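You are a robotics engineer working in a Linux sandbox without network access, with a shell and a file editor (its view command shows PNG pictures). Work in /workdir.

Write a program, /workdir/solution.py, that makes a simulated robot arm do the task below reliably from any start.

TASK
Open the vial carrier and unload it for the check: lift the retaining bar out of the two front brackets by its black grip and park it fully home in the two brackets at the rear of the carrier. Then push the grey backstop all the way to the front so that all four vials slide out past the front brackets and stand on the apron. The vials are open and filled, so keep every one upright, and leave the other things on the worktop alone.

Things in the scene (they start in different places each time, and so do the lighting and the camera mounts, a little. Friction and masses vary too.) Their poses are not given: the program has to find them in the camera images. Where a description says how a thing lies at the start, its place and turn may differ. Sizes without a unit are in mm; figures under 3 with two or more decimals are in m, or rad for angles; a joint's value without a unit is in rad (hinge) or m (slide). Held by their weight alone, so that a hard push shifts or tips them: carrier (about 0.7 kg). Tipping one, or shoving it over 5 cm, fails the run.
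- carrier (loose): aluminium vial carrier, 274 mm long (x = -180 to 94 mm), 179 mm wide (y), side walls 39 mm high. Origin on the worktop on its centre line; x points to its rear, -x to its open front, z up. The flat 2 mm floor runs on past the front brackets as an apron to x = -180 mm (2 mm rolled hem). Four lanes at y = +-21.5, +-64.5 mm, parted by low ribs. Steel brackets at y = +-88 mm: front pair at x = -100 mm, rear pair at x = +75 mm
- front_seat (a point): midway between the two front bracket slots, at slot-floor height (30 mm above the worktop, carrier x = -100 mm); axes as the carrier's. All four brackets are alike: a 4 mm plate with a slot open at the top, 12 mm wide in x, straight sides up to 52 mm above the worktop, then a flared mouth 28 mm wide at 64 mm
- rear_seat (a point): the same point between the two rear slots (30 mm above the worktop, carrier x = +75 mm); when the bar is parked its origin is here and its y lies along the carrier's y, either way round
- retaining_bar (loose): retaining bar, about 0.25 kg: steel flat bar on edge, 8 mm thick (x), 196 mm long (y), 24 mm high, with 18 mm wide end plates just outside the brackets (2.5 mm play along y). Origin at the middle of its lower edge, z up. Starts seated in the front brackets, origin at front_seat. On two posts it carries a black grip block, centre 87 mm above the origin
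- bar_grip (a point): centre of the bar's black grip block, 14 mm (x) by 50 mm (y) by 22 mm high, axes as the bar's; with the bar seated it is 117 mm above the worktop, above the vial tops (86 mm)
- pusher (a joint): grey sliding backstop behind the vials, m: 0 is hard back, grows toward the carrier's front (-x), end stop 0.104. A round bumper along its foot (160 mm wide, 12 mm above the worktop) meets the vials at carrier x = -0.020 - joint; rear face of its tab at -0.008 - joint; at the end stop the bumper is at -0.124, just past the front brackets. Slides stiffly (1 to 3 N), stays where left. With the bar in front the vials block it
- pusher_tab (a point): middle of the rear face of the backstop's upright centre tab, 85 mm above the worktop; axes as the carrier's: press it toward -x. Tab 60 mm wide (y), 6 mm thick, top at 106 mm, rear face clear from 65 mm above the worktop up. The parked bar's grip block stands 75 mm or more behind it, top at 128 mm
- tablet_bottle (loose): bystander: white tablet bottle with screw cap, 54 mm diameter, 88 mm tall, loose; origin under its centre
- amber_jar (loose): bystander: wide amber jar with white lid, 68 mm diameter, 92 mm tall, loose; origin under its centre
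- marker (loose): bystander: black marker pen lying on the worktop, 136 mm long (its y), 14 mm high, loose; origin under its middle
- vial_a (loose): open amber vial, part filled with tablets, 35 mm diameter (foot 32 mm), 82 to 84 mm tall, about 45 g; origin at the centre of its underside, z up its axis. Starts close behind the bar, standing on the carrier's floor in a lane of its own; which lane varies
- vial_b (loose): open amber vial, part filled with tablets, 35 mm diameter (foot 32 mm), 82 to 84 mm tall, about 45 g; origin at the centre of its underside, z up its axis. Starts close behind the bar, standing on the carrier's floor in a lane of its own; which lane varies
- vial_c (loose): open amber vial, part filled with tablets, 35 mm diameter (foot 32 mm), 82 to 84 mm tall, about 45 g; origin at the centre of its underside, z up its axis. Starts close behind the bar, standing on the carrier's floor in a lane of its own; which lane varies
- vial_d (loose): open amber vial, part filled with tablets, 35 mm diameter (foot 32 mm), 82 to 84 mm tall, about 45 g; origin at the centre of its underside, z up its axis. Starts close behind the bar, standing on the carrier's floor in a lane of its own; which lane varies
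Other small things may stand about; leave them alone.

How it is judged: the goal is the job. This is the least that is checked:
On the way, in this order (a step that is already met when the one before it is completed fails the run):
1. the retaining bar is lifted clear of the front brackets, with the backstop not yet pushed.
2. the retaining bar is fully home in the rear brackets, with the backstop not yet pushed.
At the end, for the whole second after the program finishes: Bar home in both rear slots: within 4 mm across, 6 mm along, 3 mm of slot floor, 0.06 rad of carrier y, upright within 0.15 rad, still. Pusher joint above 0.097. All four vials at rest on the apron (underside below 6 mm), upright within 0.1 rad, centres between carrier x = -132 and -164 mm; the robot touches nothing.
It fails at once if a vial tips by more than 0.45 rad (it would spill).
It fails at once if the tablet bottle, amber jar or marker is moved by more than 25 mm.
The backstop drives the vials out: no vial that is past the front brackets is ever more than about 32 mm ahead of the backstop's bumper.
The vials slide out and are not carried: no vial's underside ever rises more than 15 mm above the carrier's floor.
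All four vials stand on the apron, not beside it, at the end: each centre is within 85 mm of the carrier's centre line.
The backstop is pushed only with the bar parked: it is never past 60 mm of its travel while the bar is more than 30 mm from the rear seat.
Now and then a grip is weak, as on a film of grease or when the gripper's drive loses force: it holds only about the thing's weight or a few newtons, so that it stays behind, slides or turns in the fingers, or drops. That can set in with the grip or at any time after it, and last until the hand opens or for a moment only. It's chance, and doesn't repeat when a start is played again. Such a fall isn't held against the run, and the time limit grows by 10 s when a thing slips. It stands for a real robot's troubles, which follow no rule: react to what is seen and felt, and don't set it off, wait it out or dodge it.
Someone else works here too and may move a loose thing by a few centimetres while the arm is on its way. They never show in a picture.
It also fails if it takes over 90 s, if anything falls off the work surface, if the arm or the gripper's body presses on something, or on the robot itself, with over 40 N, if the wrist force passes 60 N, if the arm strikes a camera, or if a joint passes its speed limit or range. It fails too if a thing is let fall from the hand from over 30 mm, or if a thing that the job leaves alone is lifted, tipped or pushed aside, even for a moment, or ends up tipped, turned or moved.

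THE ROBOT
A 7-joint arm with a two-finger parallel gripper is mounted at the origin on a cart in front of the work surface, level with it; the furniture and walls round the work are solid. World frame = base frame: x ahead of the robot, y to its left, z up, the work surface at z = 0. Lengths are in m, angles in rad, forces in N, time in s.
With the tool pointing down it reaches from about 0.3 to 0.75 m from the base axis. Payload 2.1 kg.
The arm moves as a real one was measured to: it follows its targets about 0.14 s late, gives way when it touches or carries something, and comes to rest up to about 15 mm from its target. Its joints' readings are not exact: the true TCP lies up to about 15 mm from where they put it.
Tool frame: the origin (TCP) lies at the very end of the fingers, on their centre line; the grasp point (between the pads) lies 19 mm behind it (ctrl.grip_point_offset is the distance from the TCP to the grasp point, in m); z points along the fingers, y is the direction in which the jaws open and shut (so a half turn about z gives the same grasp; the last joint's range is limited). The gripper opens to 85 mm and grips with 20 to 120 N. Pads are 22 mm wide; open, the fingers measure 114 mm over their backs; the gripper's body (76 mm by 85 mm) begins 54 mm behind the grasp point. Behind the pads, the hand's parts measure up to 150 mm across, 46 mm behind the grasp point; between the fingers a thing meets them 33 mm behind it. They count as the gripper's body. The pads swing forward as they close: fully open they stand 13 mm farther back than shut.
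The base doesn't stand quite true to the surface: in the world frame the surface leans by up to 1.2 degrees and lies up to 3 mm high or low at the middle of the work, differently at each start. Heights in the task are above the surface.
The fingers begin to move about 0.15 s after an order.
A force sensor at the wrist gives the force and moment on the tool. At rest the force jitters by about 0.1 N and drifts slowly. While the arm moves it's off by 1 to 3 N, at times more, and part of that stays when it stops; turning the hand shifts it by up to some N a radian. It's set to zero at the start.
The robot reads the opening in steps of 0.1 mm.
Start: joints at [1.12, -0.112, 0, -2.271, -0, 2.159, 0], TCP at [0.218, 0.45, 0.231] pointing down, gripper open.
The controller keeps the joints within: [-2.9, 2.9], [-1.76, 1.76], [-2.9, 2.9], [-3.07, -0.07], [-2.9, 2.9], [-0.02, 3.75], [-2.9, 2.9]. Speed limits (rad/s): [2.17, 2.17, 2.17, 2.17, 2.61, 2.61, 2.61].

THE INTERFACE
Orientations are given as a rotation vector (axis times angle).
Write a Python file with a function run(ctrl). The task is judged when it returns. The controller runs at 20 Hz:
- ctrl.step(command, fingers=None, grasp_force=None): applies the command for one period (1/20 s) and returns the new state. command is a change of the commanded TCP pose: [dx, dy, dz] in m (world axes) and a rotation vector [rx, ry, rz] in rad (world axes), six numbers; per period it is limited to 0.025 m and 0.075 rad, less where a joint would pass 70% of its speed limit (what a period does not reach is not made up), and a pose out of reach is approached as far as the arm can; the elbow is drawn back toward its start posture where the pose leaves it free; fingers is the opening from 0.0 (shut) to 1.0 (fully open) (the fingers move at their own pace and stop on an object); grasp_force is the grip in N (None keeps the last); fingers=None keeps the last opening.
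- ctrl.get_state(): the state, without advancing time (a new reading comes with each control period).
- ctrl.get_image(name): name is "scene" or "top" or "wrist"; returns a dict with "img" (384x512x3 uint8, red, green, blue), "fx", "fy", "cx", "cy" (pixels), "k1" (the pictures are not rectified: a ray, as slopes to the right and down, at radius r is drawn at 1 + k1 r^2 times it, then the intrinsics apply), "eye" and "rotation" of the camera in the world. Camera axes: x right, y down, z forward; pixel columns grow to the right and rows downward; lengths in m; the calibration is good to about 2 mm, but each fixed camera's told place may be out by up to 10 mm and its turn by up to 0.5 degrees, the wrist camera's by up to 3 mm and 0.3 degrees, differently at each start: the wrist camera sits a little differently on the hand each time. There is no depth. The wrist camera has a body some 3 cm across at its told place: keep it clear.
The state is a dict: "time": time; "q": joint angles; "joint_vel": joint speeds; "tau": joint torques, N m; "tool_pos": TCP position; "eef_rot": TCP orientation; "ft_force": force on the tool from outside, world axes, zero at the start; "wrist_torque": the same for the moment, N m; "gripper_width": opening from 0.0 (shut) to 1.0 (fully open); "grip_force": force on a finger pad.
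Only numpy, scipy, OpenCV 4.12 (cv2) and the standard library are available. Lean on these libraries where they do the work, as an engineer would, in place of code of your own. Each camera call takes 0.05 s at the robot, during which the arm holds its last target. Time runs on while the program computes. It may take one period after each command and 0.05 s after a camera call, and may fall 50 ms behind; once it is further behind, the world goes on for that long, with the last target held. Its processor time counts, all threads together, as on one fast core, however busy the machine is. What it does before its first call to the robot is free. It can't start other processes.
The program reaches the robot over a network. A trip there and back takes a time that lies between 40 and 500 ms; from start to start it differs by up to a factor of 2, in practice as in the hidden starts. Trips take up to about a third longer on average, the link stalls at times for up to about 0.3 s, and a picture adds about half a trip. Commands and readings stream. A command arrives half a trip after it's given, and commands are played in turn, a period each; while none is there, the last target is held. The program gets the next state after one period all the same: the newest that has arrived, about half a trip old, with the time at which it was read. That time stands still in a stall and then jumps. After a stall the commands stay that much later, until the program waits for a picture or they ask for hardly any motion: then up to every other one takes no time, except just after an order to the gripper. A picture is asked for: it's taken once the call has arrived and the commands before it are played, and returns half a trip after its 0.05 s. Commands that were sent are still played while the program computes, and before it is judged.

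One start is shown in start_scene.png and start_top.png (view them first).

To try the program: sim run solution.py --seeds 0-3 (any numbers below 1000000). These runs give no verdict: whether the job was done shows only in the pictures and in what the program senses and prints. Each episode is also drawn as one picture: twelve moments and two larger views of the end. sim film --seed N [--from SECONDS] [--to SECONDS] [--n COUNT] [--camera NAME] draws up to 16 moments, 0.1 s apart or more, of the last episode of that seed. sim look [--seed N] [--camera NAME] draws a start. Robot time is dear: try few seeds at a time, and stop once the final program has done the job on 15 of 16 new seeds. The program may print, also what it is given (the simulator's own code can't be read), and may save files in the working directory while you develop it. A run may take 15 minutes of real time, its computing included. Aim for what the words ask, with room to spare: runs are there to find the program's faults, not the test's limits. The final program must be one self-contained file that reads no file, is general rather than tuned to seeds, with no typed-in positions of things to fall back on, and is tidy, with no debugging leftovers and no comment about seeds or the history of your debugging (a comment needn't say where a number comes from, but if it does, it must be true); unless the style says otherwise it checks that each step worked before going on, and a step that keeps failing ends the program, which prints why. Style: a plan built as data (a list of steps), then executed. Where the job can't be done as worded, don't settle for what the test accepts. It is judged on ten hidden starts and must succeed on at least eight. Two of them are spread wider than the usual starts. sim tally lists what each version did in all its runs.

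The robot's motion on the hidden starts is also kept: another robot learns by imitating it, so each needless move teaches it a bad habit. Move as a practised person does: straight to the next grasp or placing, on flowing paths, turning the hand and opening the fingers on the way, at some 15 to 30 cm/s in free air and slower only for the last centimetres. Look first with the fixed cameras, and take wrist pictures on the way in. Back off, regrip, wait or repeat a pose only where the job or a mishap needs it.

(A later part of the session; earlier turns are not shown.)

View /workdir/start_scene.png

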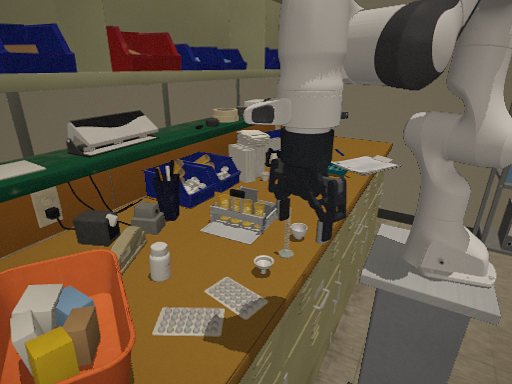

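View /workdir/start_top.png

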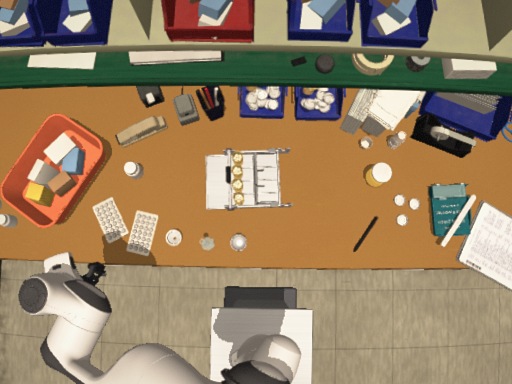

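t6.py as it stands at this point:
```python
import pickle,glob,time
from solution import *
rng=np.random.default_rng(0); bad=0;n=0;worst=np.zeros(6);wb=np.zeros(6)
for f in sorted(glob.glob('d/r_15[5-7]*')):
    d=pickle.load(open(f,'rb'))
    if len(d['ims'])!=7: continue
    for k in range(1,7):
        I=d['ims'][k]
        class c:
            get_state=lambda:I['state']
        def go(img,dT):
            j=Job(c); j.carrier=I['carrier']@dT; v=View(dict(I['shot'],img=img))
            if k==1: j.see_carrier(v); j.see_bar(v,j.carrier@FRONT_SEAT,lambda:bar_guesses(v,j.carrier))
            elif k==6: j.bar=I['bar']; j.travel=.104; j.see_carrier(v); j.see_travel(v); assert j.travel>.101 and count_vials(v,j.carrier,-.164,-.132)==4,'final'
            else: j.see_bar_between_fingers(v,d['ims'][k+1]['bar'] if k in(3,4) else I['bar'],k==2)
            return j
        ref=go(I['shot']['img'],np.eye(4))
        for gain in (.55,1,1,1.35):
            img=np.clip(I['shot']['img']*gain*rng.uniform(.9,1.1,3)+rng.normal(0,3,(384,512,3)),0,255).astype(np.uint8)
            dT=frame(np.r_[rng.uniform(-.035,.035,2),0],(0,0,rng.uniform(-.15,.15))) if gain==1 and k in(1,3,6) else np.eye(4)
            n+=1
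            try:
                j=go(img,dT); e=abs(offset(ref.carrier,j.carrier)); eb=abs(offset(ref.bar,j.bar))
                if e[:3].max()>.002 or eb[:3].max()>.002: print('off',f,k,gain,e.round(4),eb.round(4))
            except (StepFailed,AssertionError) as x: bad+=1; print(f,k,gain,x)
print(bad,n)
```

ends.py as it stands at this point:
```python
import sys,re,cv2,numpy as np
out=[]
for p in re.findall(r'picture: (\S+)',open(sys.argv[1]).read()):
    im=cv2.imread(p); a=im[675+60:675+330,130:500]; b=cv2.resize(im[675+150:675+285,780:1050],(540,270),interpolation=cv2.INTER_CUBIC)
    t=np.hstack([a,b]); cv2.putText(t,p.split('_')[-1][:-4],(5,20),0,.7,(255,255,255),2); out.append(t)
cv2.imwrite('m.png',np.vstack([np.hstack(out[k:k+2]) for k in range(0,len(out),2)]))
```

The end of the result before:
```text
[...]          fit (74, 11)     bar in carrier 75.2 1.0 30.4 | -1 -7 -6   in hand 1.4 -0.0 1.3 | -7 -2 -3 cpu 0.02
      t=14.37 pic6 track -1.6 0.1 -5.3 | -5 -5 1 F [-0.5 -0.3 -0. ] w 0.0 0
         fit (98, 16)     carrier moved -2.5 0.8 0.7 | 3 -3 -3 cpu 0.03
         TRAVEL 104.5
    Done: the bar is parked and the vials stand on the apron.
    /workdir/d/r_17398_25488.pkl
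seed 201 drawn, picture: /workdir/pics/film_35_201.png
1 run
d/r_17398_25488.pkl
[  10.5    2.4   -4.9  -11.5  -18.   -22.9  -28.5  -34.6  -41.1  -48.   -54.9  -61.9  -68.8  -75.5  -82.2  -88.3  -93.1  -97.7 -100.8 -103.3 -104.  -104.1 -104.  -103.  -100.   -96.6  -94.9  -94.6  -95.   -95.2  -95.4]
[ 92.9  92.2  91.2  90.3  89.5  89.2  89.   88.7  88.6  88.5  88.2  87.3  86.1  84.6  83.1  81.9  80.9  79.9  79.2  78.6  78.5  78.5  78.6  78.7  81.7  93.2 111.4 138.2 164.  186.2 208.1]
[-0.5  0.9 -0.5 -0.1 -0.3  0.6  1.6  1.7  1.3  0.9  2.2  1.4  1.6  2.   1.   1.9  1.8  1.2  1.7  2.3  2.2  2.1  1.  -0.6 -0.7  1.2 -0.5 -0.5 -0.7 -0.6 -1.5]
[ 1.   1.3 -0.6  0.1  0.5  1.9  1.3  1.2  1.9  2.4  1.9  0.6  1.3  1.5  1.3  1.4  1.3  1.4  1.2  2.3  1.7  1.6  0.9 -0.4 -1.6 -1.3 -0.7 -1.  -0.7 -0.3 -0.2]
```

```bash
cd /workdir; sed -n '1,/the job$/p' solution.py; python3 -m pyflakes solution.py 2>&1 | head
```

```text
"""Open the vial carrier: park its retaining bar in the rear brackets, then push the vials out.

The top camera finds the carrier roughly. Everything finer comes from fitting the outlines of the
carrier and the bar to wrist pictures, so errors in the arm's readings cancel. The job is the list
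PLAN at the end of the file; each step checks its result and names the step to resume from.

Poses are 4x4 matrices in the world frame, lengths in m (part drawings in mm), angles in rad.
"""
from collections import Counter, namedtuple
from itertools import product

import cv2
import numpy as np
from numpy.linalg import inv, norm
from scipy.spatial.transform import Rotation

PERIOD = 0.05


class StepFailed(Exception):
    """A step's check found that the step did not work."""


# ---------------------------------------------------------------- poses

def frame(position=(0, 0, 0), turn=(0, 0, 0)):
    pose = np.eye(4)
    pose[:3, :3] = Rotation.from_rotvec(turn).as_matrix()
    pose[:3, 3] = position
    return pose


def apply(pose, points):
    return np.asarray(points) @ pose[:3, :3].T + pose[:3, 3]


def twist(start, end):
    """The shift and the rotation vector, in world axes, that take one pose to another."""
    turn = Rotation.from_matrix(end[:3, :3] @ start[:3, :3].T).as_rotvec()
    return np.r_[end[:3, 3] - start[:3, 3], turn]


def moved(pose, change):
    """The pose after a twist."""
    result = frame(pose[:3, 3] + change[:3], change[3:])
    result[:3, :3] = result[:3, :3] @ pose[:3, :3]
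    return result


def offset(reference, pose):
    """The shift and the rotation vector of a pose in the axes of a reference pose."""
    return twist(np.eye(4), inv(reference) @ pose)


# ---------------------------------------------------------------- the things

def box(xs, ys, zs):
    return np.array(list(product(xs, ys, zs))) / 1000


def plate(profile, ys):
    return np.array([(x, y, z) for x, z in profile for y in ys]) / 1000


def both_sides(part):
    return [part, part * (1, -1, 1)]


def brackets(x):
    parts = both_sides(box((x - 19, x + 19), (86, 90), (2.5, 30)))
    for s in (-1, 1):
        parts += both_sides(box((x + s * 6, x + s * 18.3), (86, 90), (30, 52)))
        flare = [(x + s * 6, 52), (x + s * 14, 64), (x + s * 19, 61), (x + s * 18.3, 52)]
        parts += both_sides(plate(flare, (86, 90)))
    return parts


# Each thing is a list of convex parts, each part given by its corners.
CARRIER = [box((-180, -90), (-89.5, 89.5), (0, 4.3)),
           box((-100, 59.2), (-86, 86), (0, 37)),
           box((-88, 60.6), (-90.8, 90.8), (35.4, 38.4))] + brackets(-100) + brackets(75)
BAR = [box((-4, 4), (-94, 94), (0, 24))] + both_sides(box((-8.4, 8.4), (94, 98), (0, 24.3)))
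GRIP = [np.vstack([box((-7, 7), (-21.5, 21.5), (79.5, 94.5)),
                   box((-3.5, 3.5), (-25, 25), (79.5, 94.5)),
                   box((-3.5, 3.5), (-21.5, 21.5), (76, 98))])]

FRONT_SEAT = frame((-0.100, 0, 0.030))
REAR_SEAT = frame((0.075, 0, 0.030))
GRIP_CENTRE = np.array([0, 0, 0.087])
GRIP_LENGTH = 0.050
TAB_X = -0.008    # the tab's rear face, with the backstop hard back
CLIP_X = 0.0537   # likewise the rear end of the backstop's clips, which ride on the side walls
FULL_TRAVEL = 0.104
LANES = (-0.0645, -0.0215, 0.0215, 0.0645)
VIAL_RADIUS, VIAL_TOP = 0.0175, 0.085

JAW_SPAN = 0.085
PAD_HALF_WIDTH = 0.011
GRIP_FORCE = 70
BAR_WEIGHT = 2.5
FORCE_LIMIT = 15
PAD_STIFFNESS = 60000  # N per m of opening

# Fingers down, jaws along the bar, wrist camera on the carrier's rear side.
HAND_DOWN = frame(turn=(0, np.pi, 0))


def circle(radius, count):
    angles = np.linspace(0, 2 * np.pi, count, endpoint=False)
    return radius * np.c_[np.cos(angles), np.sin(angles), np.zeros(count)]


def vials(travel):
    """The vials as convex parts in the carrier's frame, about where the backstop leaves them."""
    x = min(-0.077, -0.037 - travel)
    ring = circle(VIAL_RADIUS + 0.002, 10)
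    return [np.vstack([ring + (x, y, 0), ring + (x, y, VIAL_TOP)]) for y in LANES]


def fingers(opening):
    """The two fingers as convex parts in the tool frame, to tell what they hide."""
    y = opening * 500
    pad = box((-12, 12), (y - 1, y + 16), (-50, 1 - 12 * (opening / JAW_SPAN) ** 2))
    links = np.vstack([box((-16, 16), (y - 1, y + 30), (-38,)), box((-20, 20), (0, 75), (-70,))])
    return both_sides(pad) + both_sides(links)


# ---------------------------------------------------------------- seeing

class View:
    """One picture with its camera model."""

    def __init__(self, shot):
        self.pose = frame(shot["eye"], shot["rotation"])
        self.focal = np.array([shot["fx"], shot["fy"]])
        self.centre = np.array([shot["cx"], shot["cy"]])
        self.k1 = shot["k1"]
        rgb = shot["img"].astype(np.float32)
        self.size = np.array(rgb.shape[1::-1])
        self.value = np.maximum(np.maximum(rgb[..., 0], rgb[..., 1]), rgb[..., 2])
        self.amber = rgb[..., 0] - rgb[..., 2]
        # The worktop is saturated orange, in sun and in shadow alike; metal is not.
        saturation = abs(self.amber) / (self.value + 1)
        self.metal_limit = 0.6 * np.median(saturation[::4, ::4][saturation[::4, ::4] > 0.4])
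        self.grey = np.clip(0.5 + (self.metal_limit - saturation) / 0.2, 0, 1)
        self.dark = np.clip((90 - self.value) / 40, 0, 1)

    def slopes(self, points):
        local = (points - self.pose[:3, 3]) @ self.pose[:3, :3]
        return local[..., :2] / np.maximum(local[..., 2:], 0.01)

    def project(self, points):
        slopes = self.slopes(points)
        radius2 = np.minimum((slopes ** 2).sum(-1, keepdims=True), 1.5)
        return slopes * (1 + self.k1 * radius2) * self.focal + self.centre

    def ray(self, pixel):
        """The world direction through a pixel, scaled to unit depth."""
        drawn = slopes = (pixel - self.centre) / self.focal
        for _ in range(4):
            slopes = drawn / (1 + self.k1 * slopes @ slopes)
        return self.pose[:3, :3] @ np.r_[slopes, 1]

    def sample(self, layer, points):
        """A layer's values at a 2-D array of world points; NaN outside the picture."""
        return read(layer, self.project(points))


def read(layer, pixels):
    return cv2.remap(layer, pixels.astype(np.float32), None, cv2.INTER_LINEAR, borderValue=np.nan)


def outline(view, parts, others=()):
    """Points on the parts' outline that no part covers, with their outward normals in the picture
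    and the index of the part that each lies on."""
    border = 16
    covered = np.zeros(view.size[::-1] + 2 * border, np.uint8)
    found = []
    for index, corners in enumerate([*parts, *others]):
        flat = (view.slopes(corners) * view.focal + view.centre + border).astype(np.float32)
        a = cv2.convexHull(flat, returnPoints=False)[:, 0]
        cv2.fillConvexPoly(covered, np.round(flat[a] * 16).astype(np.int32), 1, shift=4)
        if index >= len(parts):
            continue
        b = np.roll(a, -1)
        along = flat[b] - flat[a]
        length = norm(along, axis=1)
        count = np.where(length > 3, np.ceil(np.sqrt(length)), 0).astype(int)
        edge = np.repeat(np.arange(len(a)), count)
        t = ((np.arange(len(edge)) - (np.cumsum(count) - count)[edge] + 0.5) / count[edge])[:, None]
        found.append((corners[a[edge]] * (1 - t) + corners[b[edge]] * t,
                      along[edge, ::-1] * (1, -1) / length[edge, None],
                      np.full(len(edge), index), flat[a[edge]] + t * along[edge]))
    points, normals, owner, flat = map(np.concatenate, zip(*found))
    keep = ((flat > border + 3) & (flat < view.size + border - 3)).all(1)
    for distance in (2, 4):
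        x, y = np.round(flat[keep] + distance * normals[keep]).astype(int).T
        keep[keep] = covered[y, x] == 0
    return points[keep], normals[keep], owner[keep]


def edge_offsets(view, points, normals, reach, black):
    """How far along each normal the nearest matching edge lies, in pixels; NaN if there is none.
    A matching edge goes from metal to worktop or, if `black`, from black to anything lighter."""
    if not len(points):
        return np.zeros(0)
    span = np.arange(-reach - 2.5, reach + 2.6, 0.5)
    line = view.project(points)[:, None] + span[:, None] * normals[:, None]
    value = read(view.value, line)
    signal = value if black else read(view.amber, line)
    rise = signal[:, 10:] - signal[:, :-10]
    if black:
        right_kind = (value[:, :-10] < 95) & (rise > 0.3 * value[:, :-10] + 12)
    else:
        saturation = signal / (value + 1)
        inside, outside = saturation[:, :-10], saturation[:, 10:]
        right_kind = (inside < view.metal_limit) & (outside > np.maximum(inside + 0.25, 0.45)) & (rise > 15)
    before, slope, after = (signal[:, k + 2:k - 8] - signal[:, k:k - 10] for k in (3, 4, 5))
    match = right_kind & (slope >= before) & (slope > after) & (slope > 0.2 * rise)
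    peak = span[5:-5] + 0.25 * (before - after) / np.minimum(before - 2 * slope + after, -1e-6)
    nearest = np.where(match, abs(peak), np.inf).argmin(1)
    return np.where(match, peak, np.nan)[np.arange(len(points)), nearest]


class Fit(namedtuple("Fit", "pose matched missed")):
    """A fitted pose, with the numbers of outline points that do and do not lie on an edge."""

    @property
    def merit(self):
        return self.matched - 0.5 * self.missed

    def beats(self, share):
        return self.matched >= max(18, share * (self.matched + self.missed))


def best_fit(fit_from, guess, more_guesses):
    """The fit from a guess if it is convincing, else the best from further guesses; None if poor."""
    fit = fit_from(guess)
    if not fit.beats(0.7):
        fit = max([fit, *map(fit_from, more_guesses())], key=lambda f: f.merit)
        fit = fit_from(fit.pose)
    return fit if fit.beats(0.5) else None


def fit_outline(view, guess, spread, parts, black_parts, others, hand, reaches):
    """Refine a thing's pose until its outline lies on the picture's edges. `spread` tells how far
    the guess may be out along and about the thing's axes; `others` and `hand` are world parts."""
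    pose = guess
    for reach in reaches:
        metal, black = ([apply(pose, p) for p in group] for group in (parts, black_parts))
        sets = [(*outline(view, metal, black + others + hand)[:2], False)]
        if black:
            sets.append((*outline(view, black, hand)[:2], True))
        gaps = np.concatenate([edge_offsets(view, p, n, reach, kind) for p, n, kind in sets])
        seen = np.isfinite(gaps)
        points, normals = (np.concatenate([s[k] for s in sets])[seen] for k in (0, 1))
        local = apply(inv(pose), points)
        pixels = view.project(points)
        nudges = [pose @ frame(d[:3], d[3:]) for d in 1e-5 * np.eye(6)]
        jacobian = np.array([((view.project(apply(n, local)) - pixels) * normals).sum(1)
                             for n in nudges]).T / 1e-5
        prior, noise, left = np.diag(1 / np.square(spread)), reach / 4, gaps[seen]
        for _ in range(5):
            weighted = jacobian.T / (noise ** 2 + left ** 2)
            change = np.linalg.solve(weighted @ jacobian + prior,
                                     weighted @ gaps[seen] - prior @ offset(guess, pose))
            left = gaps[seen] - jacobian @ change
        pose = pose @ frame(change[:3], change[3:])
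    matched = int((abs(left) < 1).sum())
    return Fit(pose, matched, len(gaps) - matched)


def find_carrier_from_above(view):
    """The carrier's rough pose: a grey rectangle on the worktop, with the black grip over it."""
    cell, half, middle = 0.005, 42, -0.06
    xs, ys = np.arange(0.15, 0.95, cell), np.arange(-0.65, 0.65, cell)
    grid = np.dstack([*np.meshgrid(xs, ys, indexing="ij"), np.zeros((len(xs), len(ys)))])
    grey = np.nan_to_num(view.sample(view.grey, grid + (0, 0, 0.01)))
    dark = np.nan_to_num(view.sample(view.dark, grid + (0, 0, 0.125)))
    u, v = np.mgrid[-half:half + 1, -half:half + 1] * cell
    best, best_pose = -np.inf, None
    for yaw in np.radians(np.arange(0, 360, 5)):
        x = u * np.cos(yaw) + v * np.sin(yaw) + middle
        y = abs(v * np.cos(yaw) - u * np.sin(yaw))
        body = (x > -0.18) & (x < 0.06) & (y < 0.09)
        ring = (x > -0.205) & (x < 0.085) & (y < 0.115) & ~body
        body &= abs(x + 0.077) > 0.015  # the vials are amber
        grip = (abs(x + 0.1) < 0.008) & (y < 0.025)
        score = cv2.matchTemplate(grey, np.float32(body / body.sum() - ring / ring.sum()), cv2.TM_CCORR)
        score += cv2.matchTemplate(dark, np.float32(0.3 * grip / grip.sum()), cv2.TM_CCORR)
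        _, peak, _, (j, i) = cv2.minMaxLoc(score)
        if peak > best:
            best = peak
            best_pose = frame(grid[i + half, j + half], (0, 0, yaw)) @ frame((-middle, 0, 0))
    return best_pose if best > 0.5 else None


def carrier_guesses(view, guess, count=5):
    """Distinct poses round a guess at which the carrier's rim best parts grey from worktop."""
    across = np.linspace(-0.07, 0.07, 8)
    rim = [((x, s * 0.0895, 0), (0, s, 0)) for x in np.linspace(-0.172, -0.135, 3) for s in (-1, 1)]
    rim += [((x, s * 0.091, 0.037), (0, s, 0)) for x in np.linspace(-0.05, 0.05, 6) for s in (-1, 1)]
    rim += [((-0.18, y, 0), (-1, 0, 0)) for y in across] + [((0.06, y, 0.01), (1, 0, 0)) for y in across]
    points, outward = np.array(rim).transpose(1, 0, 2)
    probes = np.vstack([points - 0.007 * outward, points + 0.007 * outward])
    steps = np.arange(-0.072, 0.073, 0.006)
    shifts = np.array(list(product(steps, steps, [0])))
    grey = cv2.GaussianBlur(view.grey, (0, 0), 4)
    turns = [frame(turn=(0, 0, yaw)) for yaw in np.radians(np.arange(-20, 21, 4))]
    scores = []
    for turn in turns:
        places = apply(guess, apply(turn, probes) + shifts[:, None])
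        inside, outside = np.hsplit(view.sample(grey, places), 2)
        scores.append(np.nansum(inside - outside, axis=1))
    best_turn, score = np.argmax(scores, axis=0), np.max(scores, axis=0)
    for _ in range(count):
        k = score.argmax()
        yield guess @ frame(shifts[k]) @ turns[best_turn[k]]
        score[norm(shifts - shifts[k], axis=1) < 0.013] = -np.inf


def bar_guesses(view, carrier):
    """Poses for a bar that may lie anyhow: each black blob shaped like the grip, at every tilt."""
    blobs = []
    for level in (60, 50, 40, 30, 75):
        black = np.uint8((cv2.blur(view.value, (3, 3)) < level) & (abs(view.amber) < 20))
        black = cv2.morphologyEx(black, cv2.MORPH_OPEN, np.ones((7, 7), np.uint8))
        for contour in cv2.findContours(black, cv2.RETR_EXTERNAL, cv2.CHAIN_APPROX_SIMPLE)[0]:
            centre, (length, width), angle = cv2.minAreaRect(contour)
            if width > length:
                length, width, angle = width, length, angle + 90
            if not 1.6 * width < length < 4.5 * width or cv2.contourArea(contour) < 0.75 * length * width:
                continue
            half = 0.5 * length * np.array([np.cos(np.radians(angle)), np.sin(np.radians(angle))])
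            a, b = view.ray(centre - half), view.ray(centre + half)
            depth = GRIP_LENGTH / norm(b - a) + 0.008
            place = apply(inv(carrier), view.pose[:3, 3] + depth * (a + b) / 2)
            along = (b - a) @ carrier[:3, :3]
            plausible = -0.03 < place[2] < 0.18 and abs(place[1]) < 0.12
            if plausible and all(norm(place - other) > 0.012 for other, _ in blobs):
                blobs.append((place, np.arctan(-along[0] / along[1])))
    for (place, yaw), tilt in product(blobs, np.radians(np.arange(-132, 133, 12))):
        yield carrier @ frame(place, (0, 0, yaw)) @ frame(turn=(0, tilt, 0)) @ frame(-GRIP_CENTRE)


def read_travel(view, carrier):
    """The backstop's travel, from where its clips stick out of the side walls; None if unseen."""
    step = 0.0005
    xs = np.arange(0.066, -0.090, -step)
    lines = np.array([[(x, y, 0.044) for x in xs] for y in (-0.0928, 0.0928)])
    grey = np.nan_to_num(view.sample(view.grey, apply(carrier, lines)), nan=0.5).mean(0)
    kernel = np.r_[np.full(8, -1 / 16), np.full(48, 1 / 48), np.full(8, -1 / 16)]
    score = np.correlate(grey, kernel)
    return CLIP_X - (xs[score.argmax() + 8] + step / 2) if score.max() > 0.35 else None


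def camera_shift(view, tool):
    """How far along the jaws' line the wrist camera sits from its told place, going by where the
    tips of the fully open pads show in the picture."""
    shifts = []
    for side in (-1, 1):
        tip = apply(tool, [(x, side * JAW_SPAN / 2, -0.013) for x in np.linspace(-0.007, 0.007, 8)])
        per_metre = (view.project(tip - side * 0.001 * tool[:3, 1]) - view.project(tip)) / 0.001
        scale = norm(per_metre, axis=1)
        gaps = edge_offsets(view, tip, per_metre / scale[:, None], 18, black=True) / scale
        if np.isfinite(gaps).sum() < 4:
            return 0.0
        shifts.append(side * np.nanmedian(gaps))
    return np.mean(shifts) if np.ptp(shifts) < 0.003 else 0.0


def count_vials(view, carrier, x_min, x_max):
    """How many lanes show a vial's bright rim within a range of x, at an upright vial's height."""
    ring = circle(1, 36)
    count = 0
    for lane in LANES:
        centres = np.array(list(product(np.arange(x_min, x_max, 0.001),
                                        lane + np.arange(-0.012, 0.0125, 0.001), [VIAL_TOP])))
        inner, rim, outer = (view.sample(view.amber, apply(carrier, centres[:, None] + radius * ring))
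                             for radius in VIAL_RADIUS + np.array([-0.003, -0.0008, 0.0015]))
        ridge = np.nan_to_num(rim - np.maximum(inner, outer))
        count += (ridge > 12).mean(1).max() > 0.35
    return count


# ---------------------------------------------------------------- the arm

# Link table (a, d, alpha), and a model of the arm's give: springs at the joints and at the flange,
# against dry friction in each joint (lower and upper torque).
LINKS = [(0, 0.333, 0), (0, 0, -np.pi / 2), (0, 0.316, np.pi / 2), (0.0825, 0, np.pi / 2),
         (-0.0825, 0.384, -np.pi / 2), (0, 0, np.pi / 2), (0.088, 0, np.pi / 2)]
FLANGE, TOOL_LENGTH = 0.107, 0.2804
JOINT_STIFFNESS = np.diag([40, 30, 50, 25, 35, 25, 10])
FLANGE_STIFFNESS = np.diag([400, 400, 400, 15, 15, 15])
FRICTION = np.array([[-0.35, -2.25, -0.85, -0.05, -0.85, -0.46, -0.28],
                     [0.80, -0.50, 0.40, 1.35, 0.85, 0.47, 0.42]])
ELBOW_RETURN = 0.033  # per period


def kinematics(q):
    """The tool's pose and the Jacobians of the tool and of the flange."""
    pose, axes, origins = np.eye(4), [], []
    for (a, d, alpha), angle in zip(LINKS, q):
        ca, sa, c, s = np.cos(alpha), np.sin(alpha), np.cos(angle), np.sin(angle)
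        pose = pose @ np.array([[c, -s, 0, a], [s * ca, c * ca, -sa, -d * sa],
                                [s * sa, c * sa, ca, d * ca], [0, 0, 0, 1]])
        axes.append(pose[:3, 2])
        origins.append(pose[:3, 3])
    tool, flange = (np.hstack([np.cross(axes, apply(pose, (0, 0, length)) - origins), axes]).T
                    for length in (TOOL_LENGTH, FLANGE))
    return pose @ frame((0, 0, TOOL_LENGTH)), tool, flange


# A path's corner: the speed up to it, and the jaw opening to order on reaching it.
Waypoint = namedtuple("Waypoint", "pose speed opening", defaults=[None])


class Arm:
    """Moves the tool along smooth paths, commanding ahead of them by the give that is expected."""

    def __init__(self, ctrl):
        self.ctrl = ctrl
        self.state = ctrl.get_state()
        self.goal = self.command = self.pose
        self.q = np.array(self.state["q"])
        self.friction = np.zeros(7)
        self.load = np.zeros(3)           # the outside force expected on the tool
        self.trim = np.zeros(6)           # the rest error that the model leaves
        self.lead = np.zeros(6)
        self.order = None
        self.camera_shift = None

    @property
    def pose(self):
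        return frame(self.state["tool_pos"], self.state["eef_rot"])

    @property
    def opening(self):
        return self.state["gripper_width"] * JAW_SPAN

    def set_jaws(self, opening):
        self.order = opening / JAW_SPAN

    def step(self, goal):
        pose, jacobian, flange = kinematics(self.q)
        inverse = np.linalg.pinv(jacobian, rcond=0.02)
        elbow = (np.eye(7) - inverse @ jacobian)[2] * self.q[2] * ELBOW_RETURN
        change = inverse @ twist(pose, goal) - elbow
        self.q += change
        band = FRICTION[1] - FRICTION[0]
        self.friction = np.clip(self.friction + band * np.clip(change / 0.004, -0.35, 0.35), *FRICTION)
        stiffness = JOINT_STIFFNESS + flange.T @ FLANGE_STIFFNESS @ flange
        give = jacobian @ np.linalg.solve(stiffness, self.friction - jacobian[:3].T @ self.load)
        self.lead += 0.5 * (give + self.trim - self.lead)
        command = moved(goal, self.lead)
        self.state = self.ctrl.step(twist(self.command, command), self.order, GRIP_FORCE)
        self.goal, self.command, self.order = goal, command, None

    def hold(self, seconds, until=lambda: False):
        for _ in range(round(seconds / PERIOD)):
            if until():
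                return True
            self.step(self.goal)
        return until()

    def move(self, waypoints, stop=lambda: False, blend=0.4):
        """Follow a path with its corners and ends rounded over `blend` seconds.
        Returns False if `stop` cut it short; eases off and fails if the hand meets something."""
        force = np.array(self.state["ft_force"])
        start, times, corners, orders = self.goal, [0], [np.zeros(6)], {}
        for pose, speed, opening in waypoints:
            corners.append(twist(start, pose))
            leg = corners[-1] - corners[-2]
            times.append(times[-1] + max(norm(leg[:3]) / speed, norm(leg[3:]) / 0.7, 0.01))
            if opening is not None:
                orders[int((times[-1] + blend / 2) / PERIOD)] = opening
        window = np.hanning(round(blend / PERIOD) + 2)[1:-1]
        clock = np.arange(2 - len(window), times[-1] / PERIOD + len(window)) * PERIOD
        path = [np.convolve(np.interp(clock, times, axis), window / window.sum(), "valid")
                for axis in np.transpose(corners)]
        for index, change in enumerate(np.transpose(path)):
            if stop():
                return False
            if norm(self.state["ft_force"]) > norm(force) + FORCE_LIMIT:
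                self.ease_off()
                raise StepFailed("the hand ran into something")
            if index in orders:
                self.set_jaws(orders[index])
            self.step(moved(start, change))
        return True

    def ease_off(self):
        """Take the target back to where the tool is held up."""
        start, back = self.goal, twist(self.goal, self.pose)
        count = int(max(norm(back[:3]) / 0.012, norm(back[3:]) / 0.035)) + 2
        for k in range(count):
            self.step(moved(start, back * (k + 1) / count))
        self.hold(0.5)

    def look(self):
        """A wrist picture, taken as the arm comes to rest."""
        self.hold(0.15)
        view = View(self.ctrl.get_image("wrist"))
        self.state = self.ctrl.get_state()
        if self.camera_shift is None and self.state["gripper_width"] > 0.99:
            self.camera_shift = camera_shift(view, self.pose)
        view.pose[:3, 3] += (self.camera_shift or 0) * self.pose[:3, 1]
        return view

    def absorb_error(self):
        """Carry on from where the tool came to rest, so that the next move makes up the difference."""
        error = twist(self.pose, self.goal)
        self.goal, self.q = self.pose, np.array(self.state["q"])
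        self.trim = self.trim + error
        self.lead += error

    def recover_lost_motion(self):
        """What the arm's speed limits cut from a command is not made up: take a large rest error
        in free air as such a loss."""
        error = twist(self.pose, self.goal)
        if norm(error[:3]) > 0.007 or norm(error[3:]) > 0.018:
            self.command = moved(self.command, -error)
            self.goal, self.q = self.pose, np.array(self.state["q"])

    def squeeze_lightly(self, force):
        """Ease a closed grip to a force below the gripper's range, by way of the jaws' opening."""
        opening = self.opening
        for _ in range(4):
            opening += (self.state["grip_force"] - force) / PAD_STIFFNESS
            self.set_jaws(opening)
            self.hold(0.9)
            if abs(self.state["grip_force"] - force) < 0.3 * force:
                return

    def unload(self):
        self.load, self.trim = np.zeros(3), np.zeros(6)

    def hand(self):
        return [apply(self.pose, part) for part in fingers(self.opening)]


# ---------------------------------------------------------------- the job
```

```bash
cd /workdir; python3 - <<'E'
s=open('solution.py').read()
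def rep(a,b):
    global s
    assert s.count(a)==1,a
    s=s.replace(a,b)
rep('''outward normals in the picture
    and the index of the part that each lies on."""''','''outward normals in the picture."""''')
rep("def outline(view, parts, others=()):","def outline(view, parts, others):")
rep("np.full(len(edge), index), flat","flat")
rep("points, normals, owner, flat","points, normals, flat")
rep(", normals[keep], owner[keep]",", normals[keep]")
rep("black + others + hand)[:2]","black + others + hand)")
rep("black, hand)[:2]","black, hand)")
rep('''        force = np.array(self.state["ft_force"])
''','''        force_limit = norm(self.state["ft_force"]) + FORCE_LIMIT
''')
rep("> norm(force) + FORCE_LIMIT:","> force_limit:")
rep("        self.lead = np.zeros(6)\n","        self.lead = np.zeros(6)           # of the command over the goal\n")
rep("    y = opening * 500\n","    y = 1000 * opening / 2\n")
open('solution.py','w').write(s)
E
python3 t6.py && sim run solution.py --seeds 300-307 | tee f2.txt | grep -v "drawn\|printed"; python3 ends.py f2.txt
```

View /workdir/m.png

```text
0 192
seed 300: ran (16.58 s, 0.21 s of it while the program computed)
  peaks (forces smoothed over 0.04 s; joint_speed as a share of its limit): {'wrist_N': 8.35, 'joint_speed': 0.33}
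    Done: the bar is parked and the vials stand on the apron.
seed 301: ran (18.08 s, 0.88 s of it while the program computed)
  peaks (forces smoothed over 0.04 s; joint_speed as a share of its limit): {'wrist_N': 5.5, 'joint_speed': 0.46}
    Done: the bar is parked and the vials stand on the apron.
seed 302: ran (21.11 s, 0.37 s of it while the program computed)
  peaks (forces smoothed over 0.04 s; joint_speed as a share of its limit): {'wrist_N': 7.28, 'joint_speed': 0.42}
    'carry the bar' failed: the bar slipped out of the fingers.
    Done: the bar is parked and the vials stand on the apron.
seed 303: ran (16.61 s, 0.07 s of it while the program computed)
  peaks (forces smoothed over 0.04 s; joint_speed as a share of its limit): {'wrist_N': 8.07, 'joint_speed': 0.36}
    Done: the bar is parked and the vials stand on the apron.
seed 304: ran (20.58 s, 0.23 s of it while the program computed)
  peaks (forces smoothed over 0.04 s; joint_speed as a share of its limit): {'wrist_N': 5.67, 'joint_speed': 0.4}
    'carry the bar' failed: the bar slipped out of the fingers.
    Done: the bar is parked and the vials stand on the apron.
seed 305: ran (17.36 s, 0.09 s of it while the program computed)
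  peaks (forces smoothed over 0.04 s; joint_speed as a share of its limit): {'wrist_N': 6.64, 'joint_speed': 0.39}
    Done: the bar is parked and the vials stand on the apron.
seed 306: ran (16.62 s, 0.12 s of it while the program computed)
  peaks (forces smoothed over 0.04 s; joint_speed as a share of its limit): {'wrist_N': 5.94, 'joint_speed': 0.45}
    Done: the bar is parked and the vials stand on the apron.
seed 307: ran (16.92 s, 0.19 s of it while the program computed)
  peaks (forces smoothed over 0.04 s; joint_speed as a share of its limit): {'wrist_N': 5.62, 'joint_speed': 0.47}
    Done: the bar is parked and the vials stand on the apron.
8 run
```

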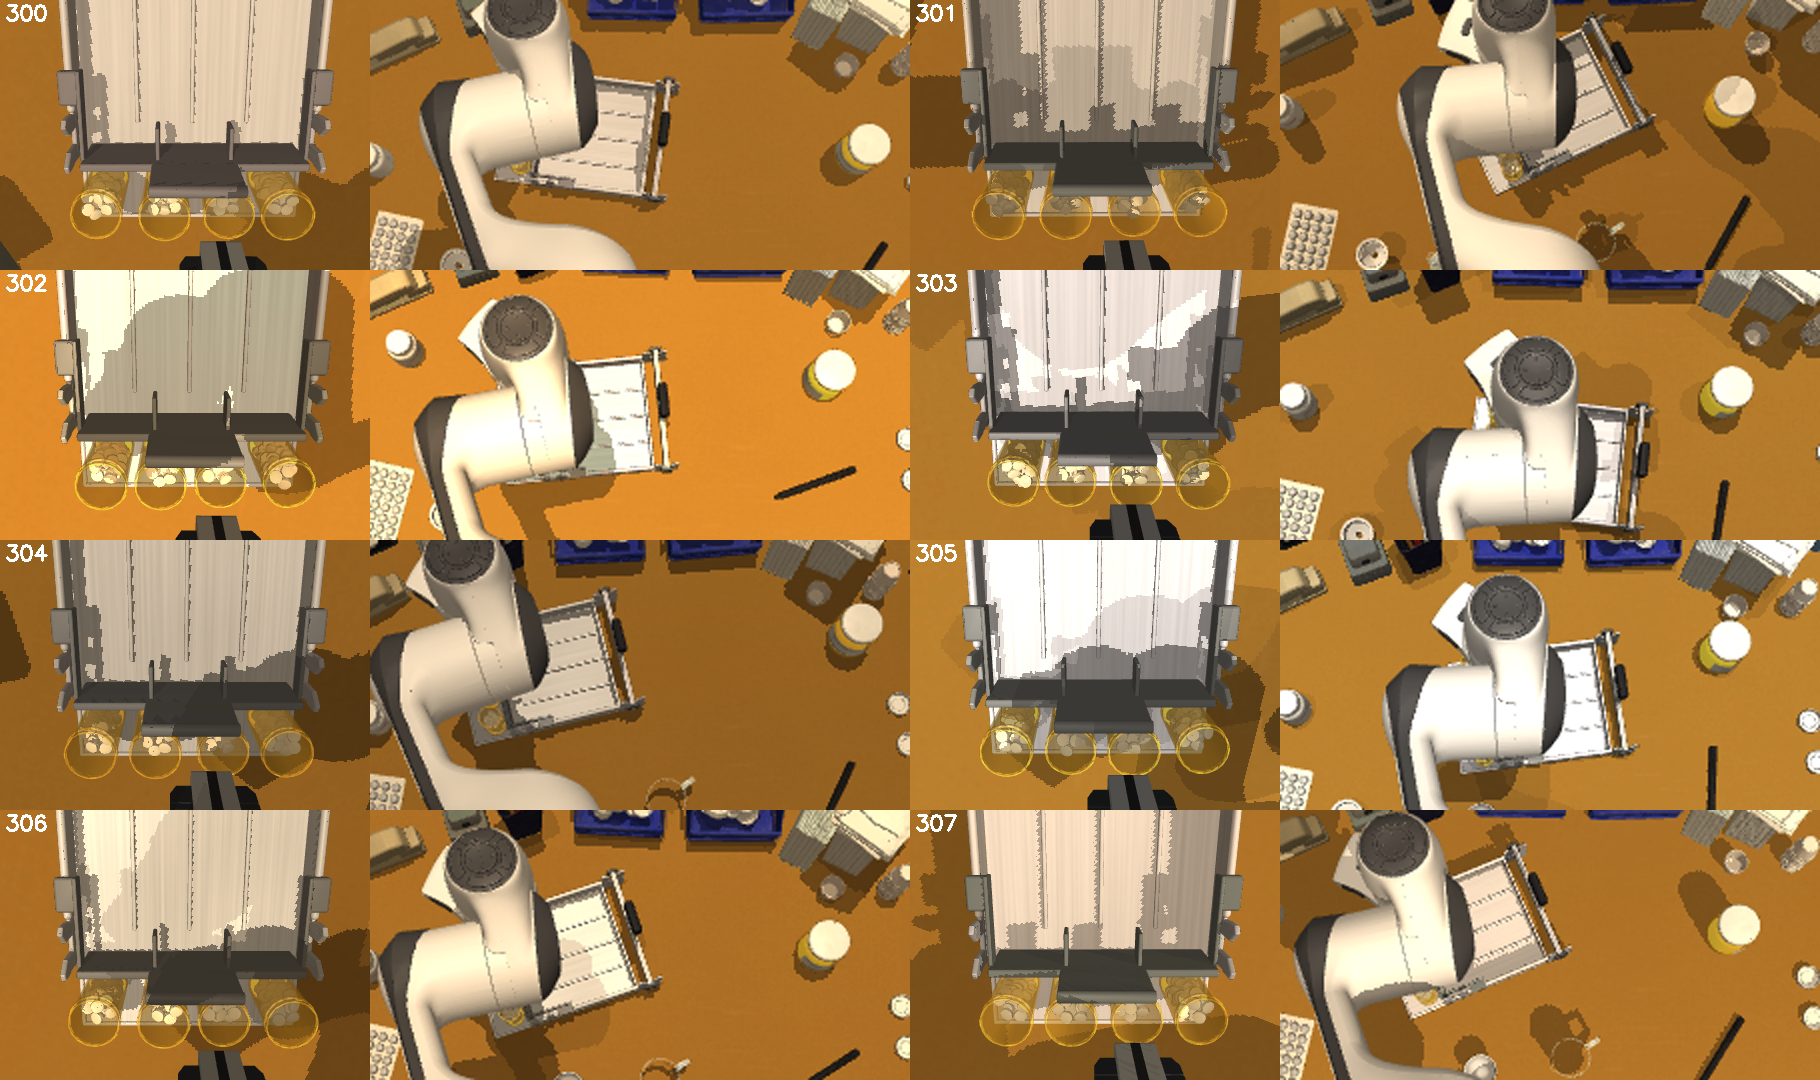

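```bash
cd /workdir; a=$(sim film --seed 302 --from 4.8 --to 8 --n 8 --camera wrist | awk '{print $2}'); b=$(sim film --seed 304 --from 4.6 --to 7.8 --n 8 --camera wrist| awk '{print $2}'); c=$(sim film --seed 301 --from 3 --to 12 --n 8 --camera wrist| awk '{print $2}'); python3 -c "
import cv2,numpy as np
cv2.imwrite('m2.png',np.vstack([cv2.imread(f) for f in '$a $b $c'.split()]))"; sim run solution.py --seeds 308-315 | tee f3.txt | grep -v "drawn\|printed"; python3 ends.py f3.txt
```

View /workdir/m2.png

View /workdir/m.png

```text
seed 308: ran (16.25 s, 0.16 s of it while the program computed)
  peaks (forces smoothed over 0.04 s; joint_speed as a share of its limit): {'wrist_N': 8.16, 'joint_speed': 0.4}
    Done: the bar is parked and the vials stand on the apron.
seed 309: ran (17.46 s)
  peaks (forces smoothed over 0.04 s; joint_speed as a share of its limit): {'wrist_N': 6.43, 'joint_speed': 0.42}
    Done: the bar is parked and the vials stand on the apron.
seed 310: ran (15.49 s, 0.07 s of it while the program computed)
  peaks (forces smoothed over 0.04 s; joint_speed as a share of its limit): {'wrist_N': 8.23, 'joint_speed': 0.46}
    Done: the bar is parked and the vials stand on the apron.
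seed 311: ran (15.71 s, 0.07 s of it while the program computed)
  peaks (forces smoothed over 0.04 s; joint_speed as a share of its limit): {'wrist_N': 6.02, 'joint_speed': 0.43}
    Done: the bar is parked and the vials stand on the apron.
seed 312: ran (16.61 s, 0.16 s of it while the program computed)
  peaks (forces smoothed over 0.04 s; joint_speed as a share of its limit): {'wrist_N': 8.44, 'joint_speed': 0.3}
    Done: the bar is parked and the vials stand on the apron.
seed 313: ran (17.39 s, 0.34 s of it while the program computed)
  peaks (forces smoothed over 0.04 s; joint_speed as a share of its limit): {'wrist_N': 7.65, 'joint_speed': 0.36}
    Done: the bar is parked and the vials stand on the apron.
seed 314: ran (16.37 s, 0.17 s of it while the program computed)
  peaks (forces smoothed over 0.04 s; joint_speed as a share of its limit): {'wrist_N': 6.57, 'joint_speed': 0.42}
    Done: the bar is parked and the vials stand on the apron.
seed 315: ran (16.17 s, 0.19 s of it while the program computed)
  peaks (forces smoothed over 0.04 s; joint_speed as a share of its limit): {'wrist_N': 6.26, 'joint_speed': 0.43}
    Done: the bar is parked and the vials stand on the apron.
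8 run
```

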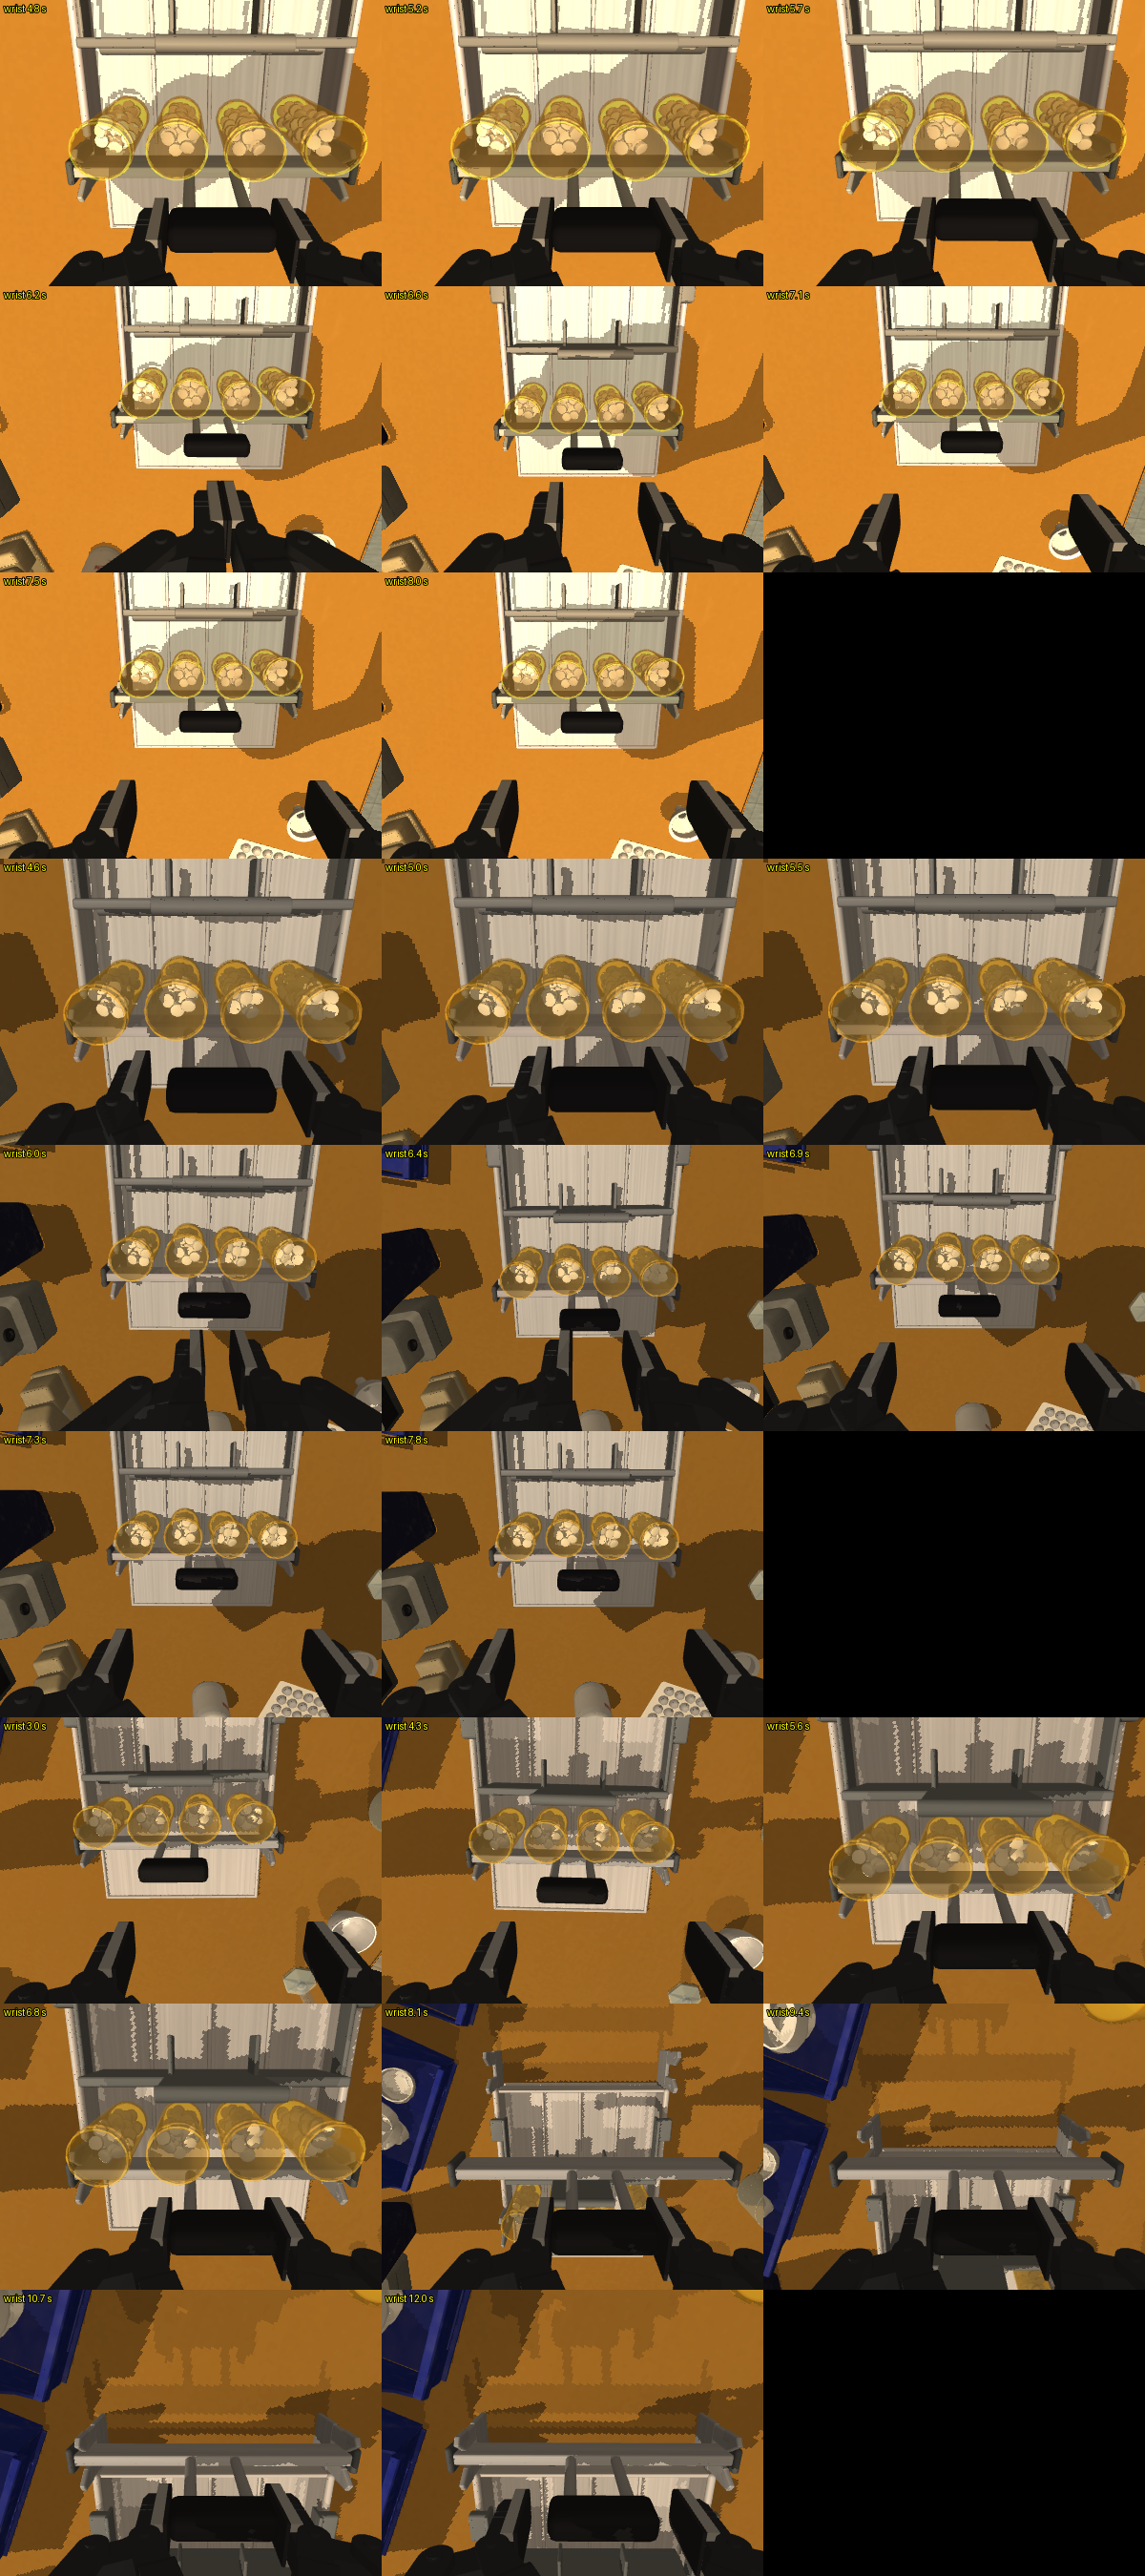

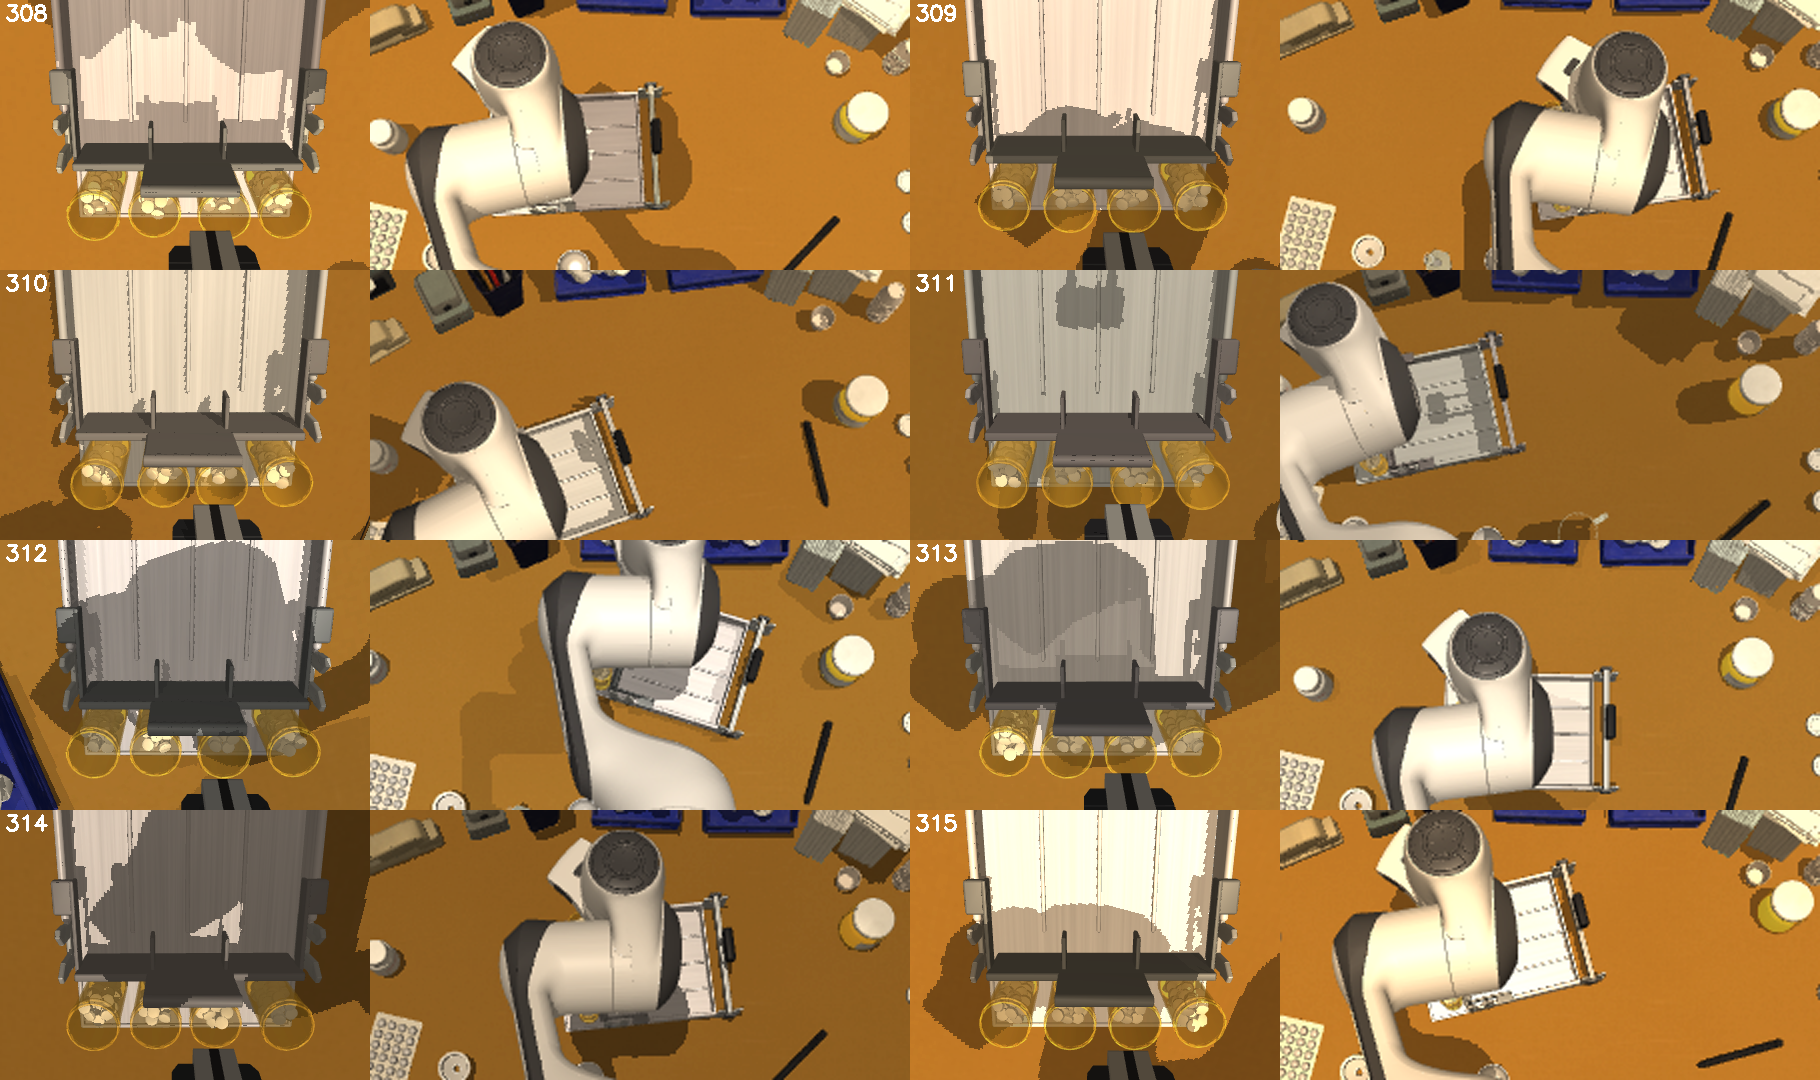

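```bash
cd /workdir; sim tally | tail -25; grep -nE "open\(|seed|pickle" solution.py; wc -l solution.py
```

```text
versions 1-3: 7 runs
version 4, dev.py: 9 runs, on seeds 0-2,10-15; peak wrist force 10 N, highest fall 0 mm, largest shift of a thing to be left alone 0 mm
version 5, drop_a.py: 1 runs, on seeds 20; peak wrist force 7 N, highest fall 6 mm, largest shift of a thing to be left alone 0 mm
version 6, drop_b.py: 1 runs, on seeds 21; peak wrist force 8 N, highest fall 25 mm, largest shift of a thing to be left alone 0 mm
version 7, drop_c.py: 2 runs, on seeds 22; peak wrist force 21 N, highest fall 67 mm, largest shift of a thing to be left alone 18 mm
version 8, sq.py: 1 runs, on seeds 23; peak wrist force 4 N, highest fall 0 mm, largest shift of a thing to be left alone 0 mm
version 9, drop_d.py: 1 runs, on seeds 24; peak wrist force 7 N, highest fall 17 mm, largest shift of a thing to be left alone 0 mm
version 10, drop_e.py: 1 runs, on seeds 25; peak wrist force 5 N, highest fall 24 mm, largest shift of a thing to be left alone 0 mm
version 11, drop_f.py: 1 runs, on seeds 26; peak wrist force 10 N, highest fall 64 mm, largest shift of a thing to be left alone 0 mm
version 12, solution.py: 8 runs, on seeds 200-207; peak wrist force 8 N, highest fall 0 mm, largest shift of a thing to be left alone 0 mm
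version 13, dev.py: 2 runs, on seeds 201; peak wrist force 8 N, highest fall 0 mm, largest shift of a thing to be left alone 0 mm
version 14, px.py: 1 runs, on seeds 201; peak wrist force 8 N, highest fall 0 mm, largest shift of a thing to be left alone 0 mm
version 15, solution.py as it stands: 16 runs, on seeds 300-315; peak wrist force 8 N, highest fall 0 mm, largest shift of a thing to be left alone 0 mm
869 solution.py
```

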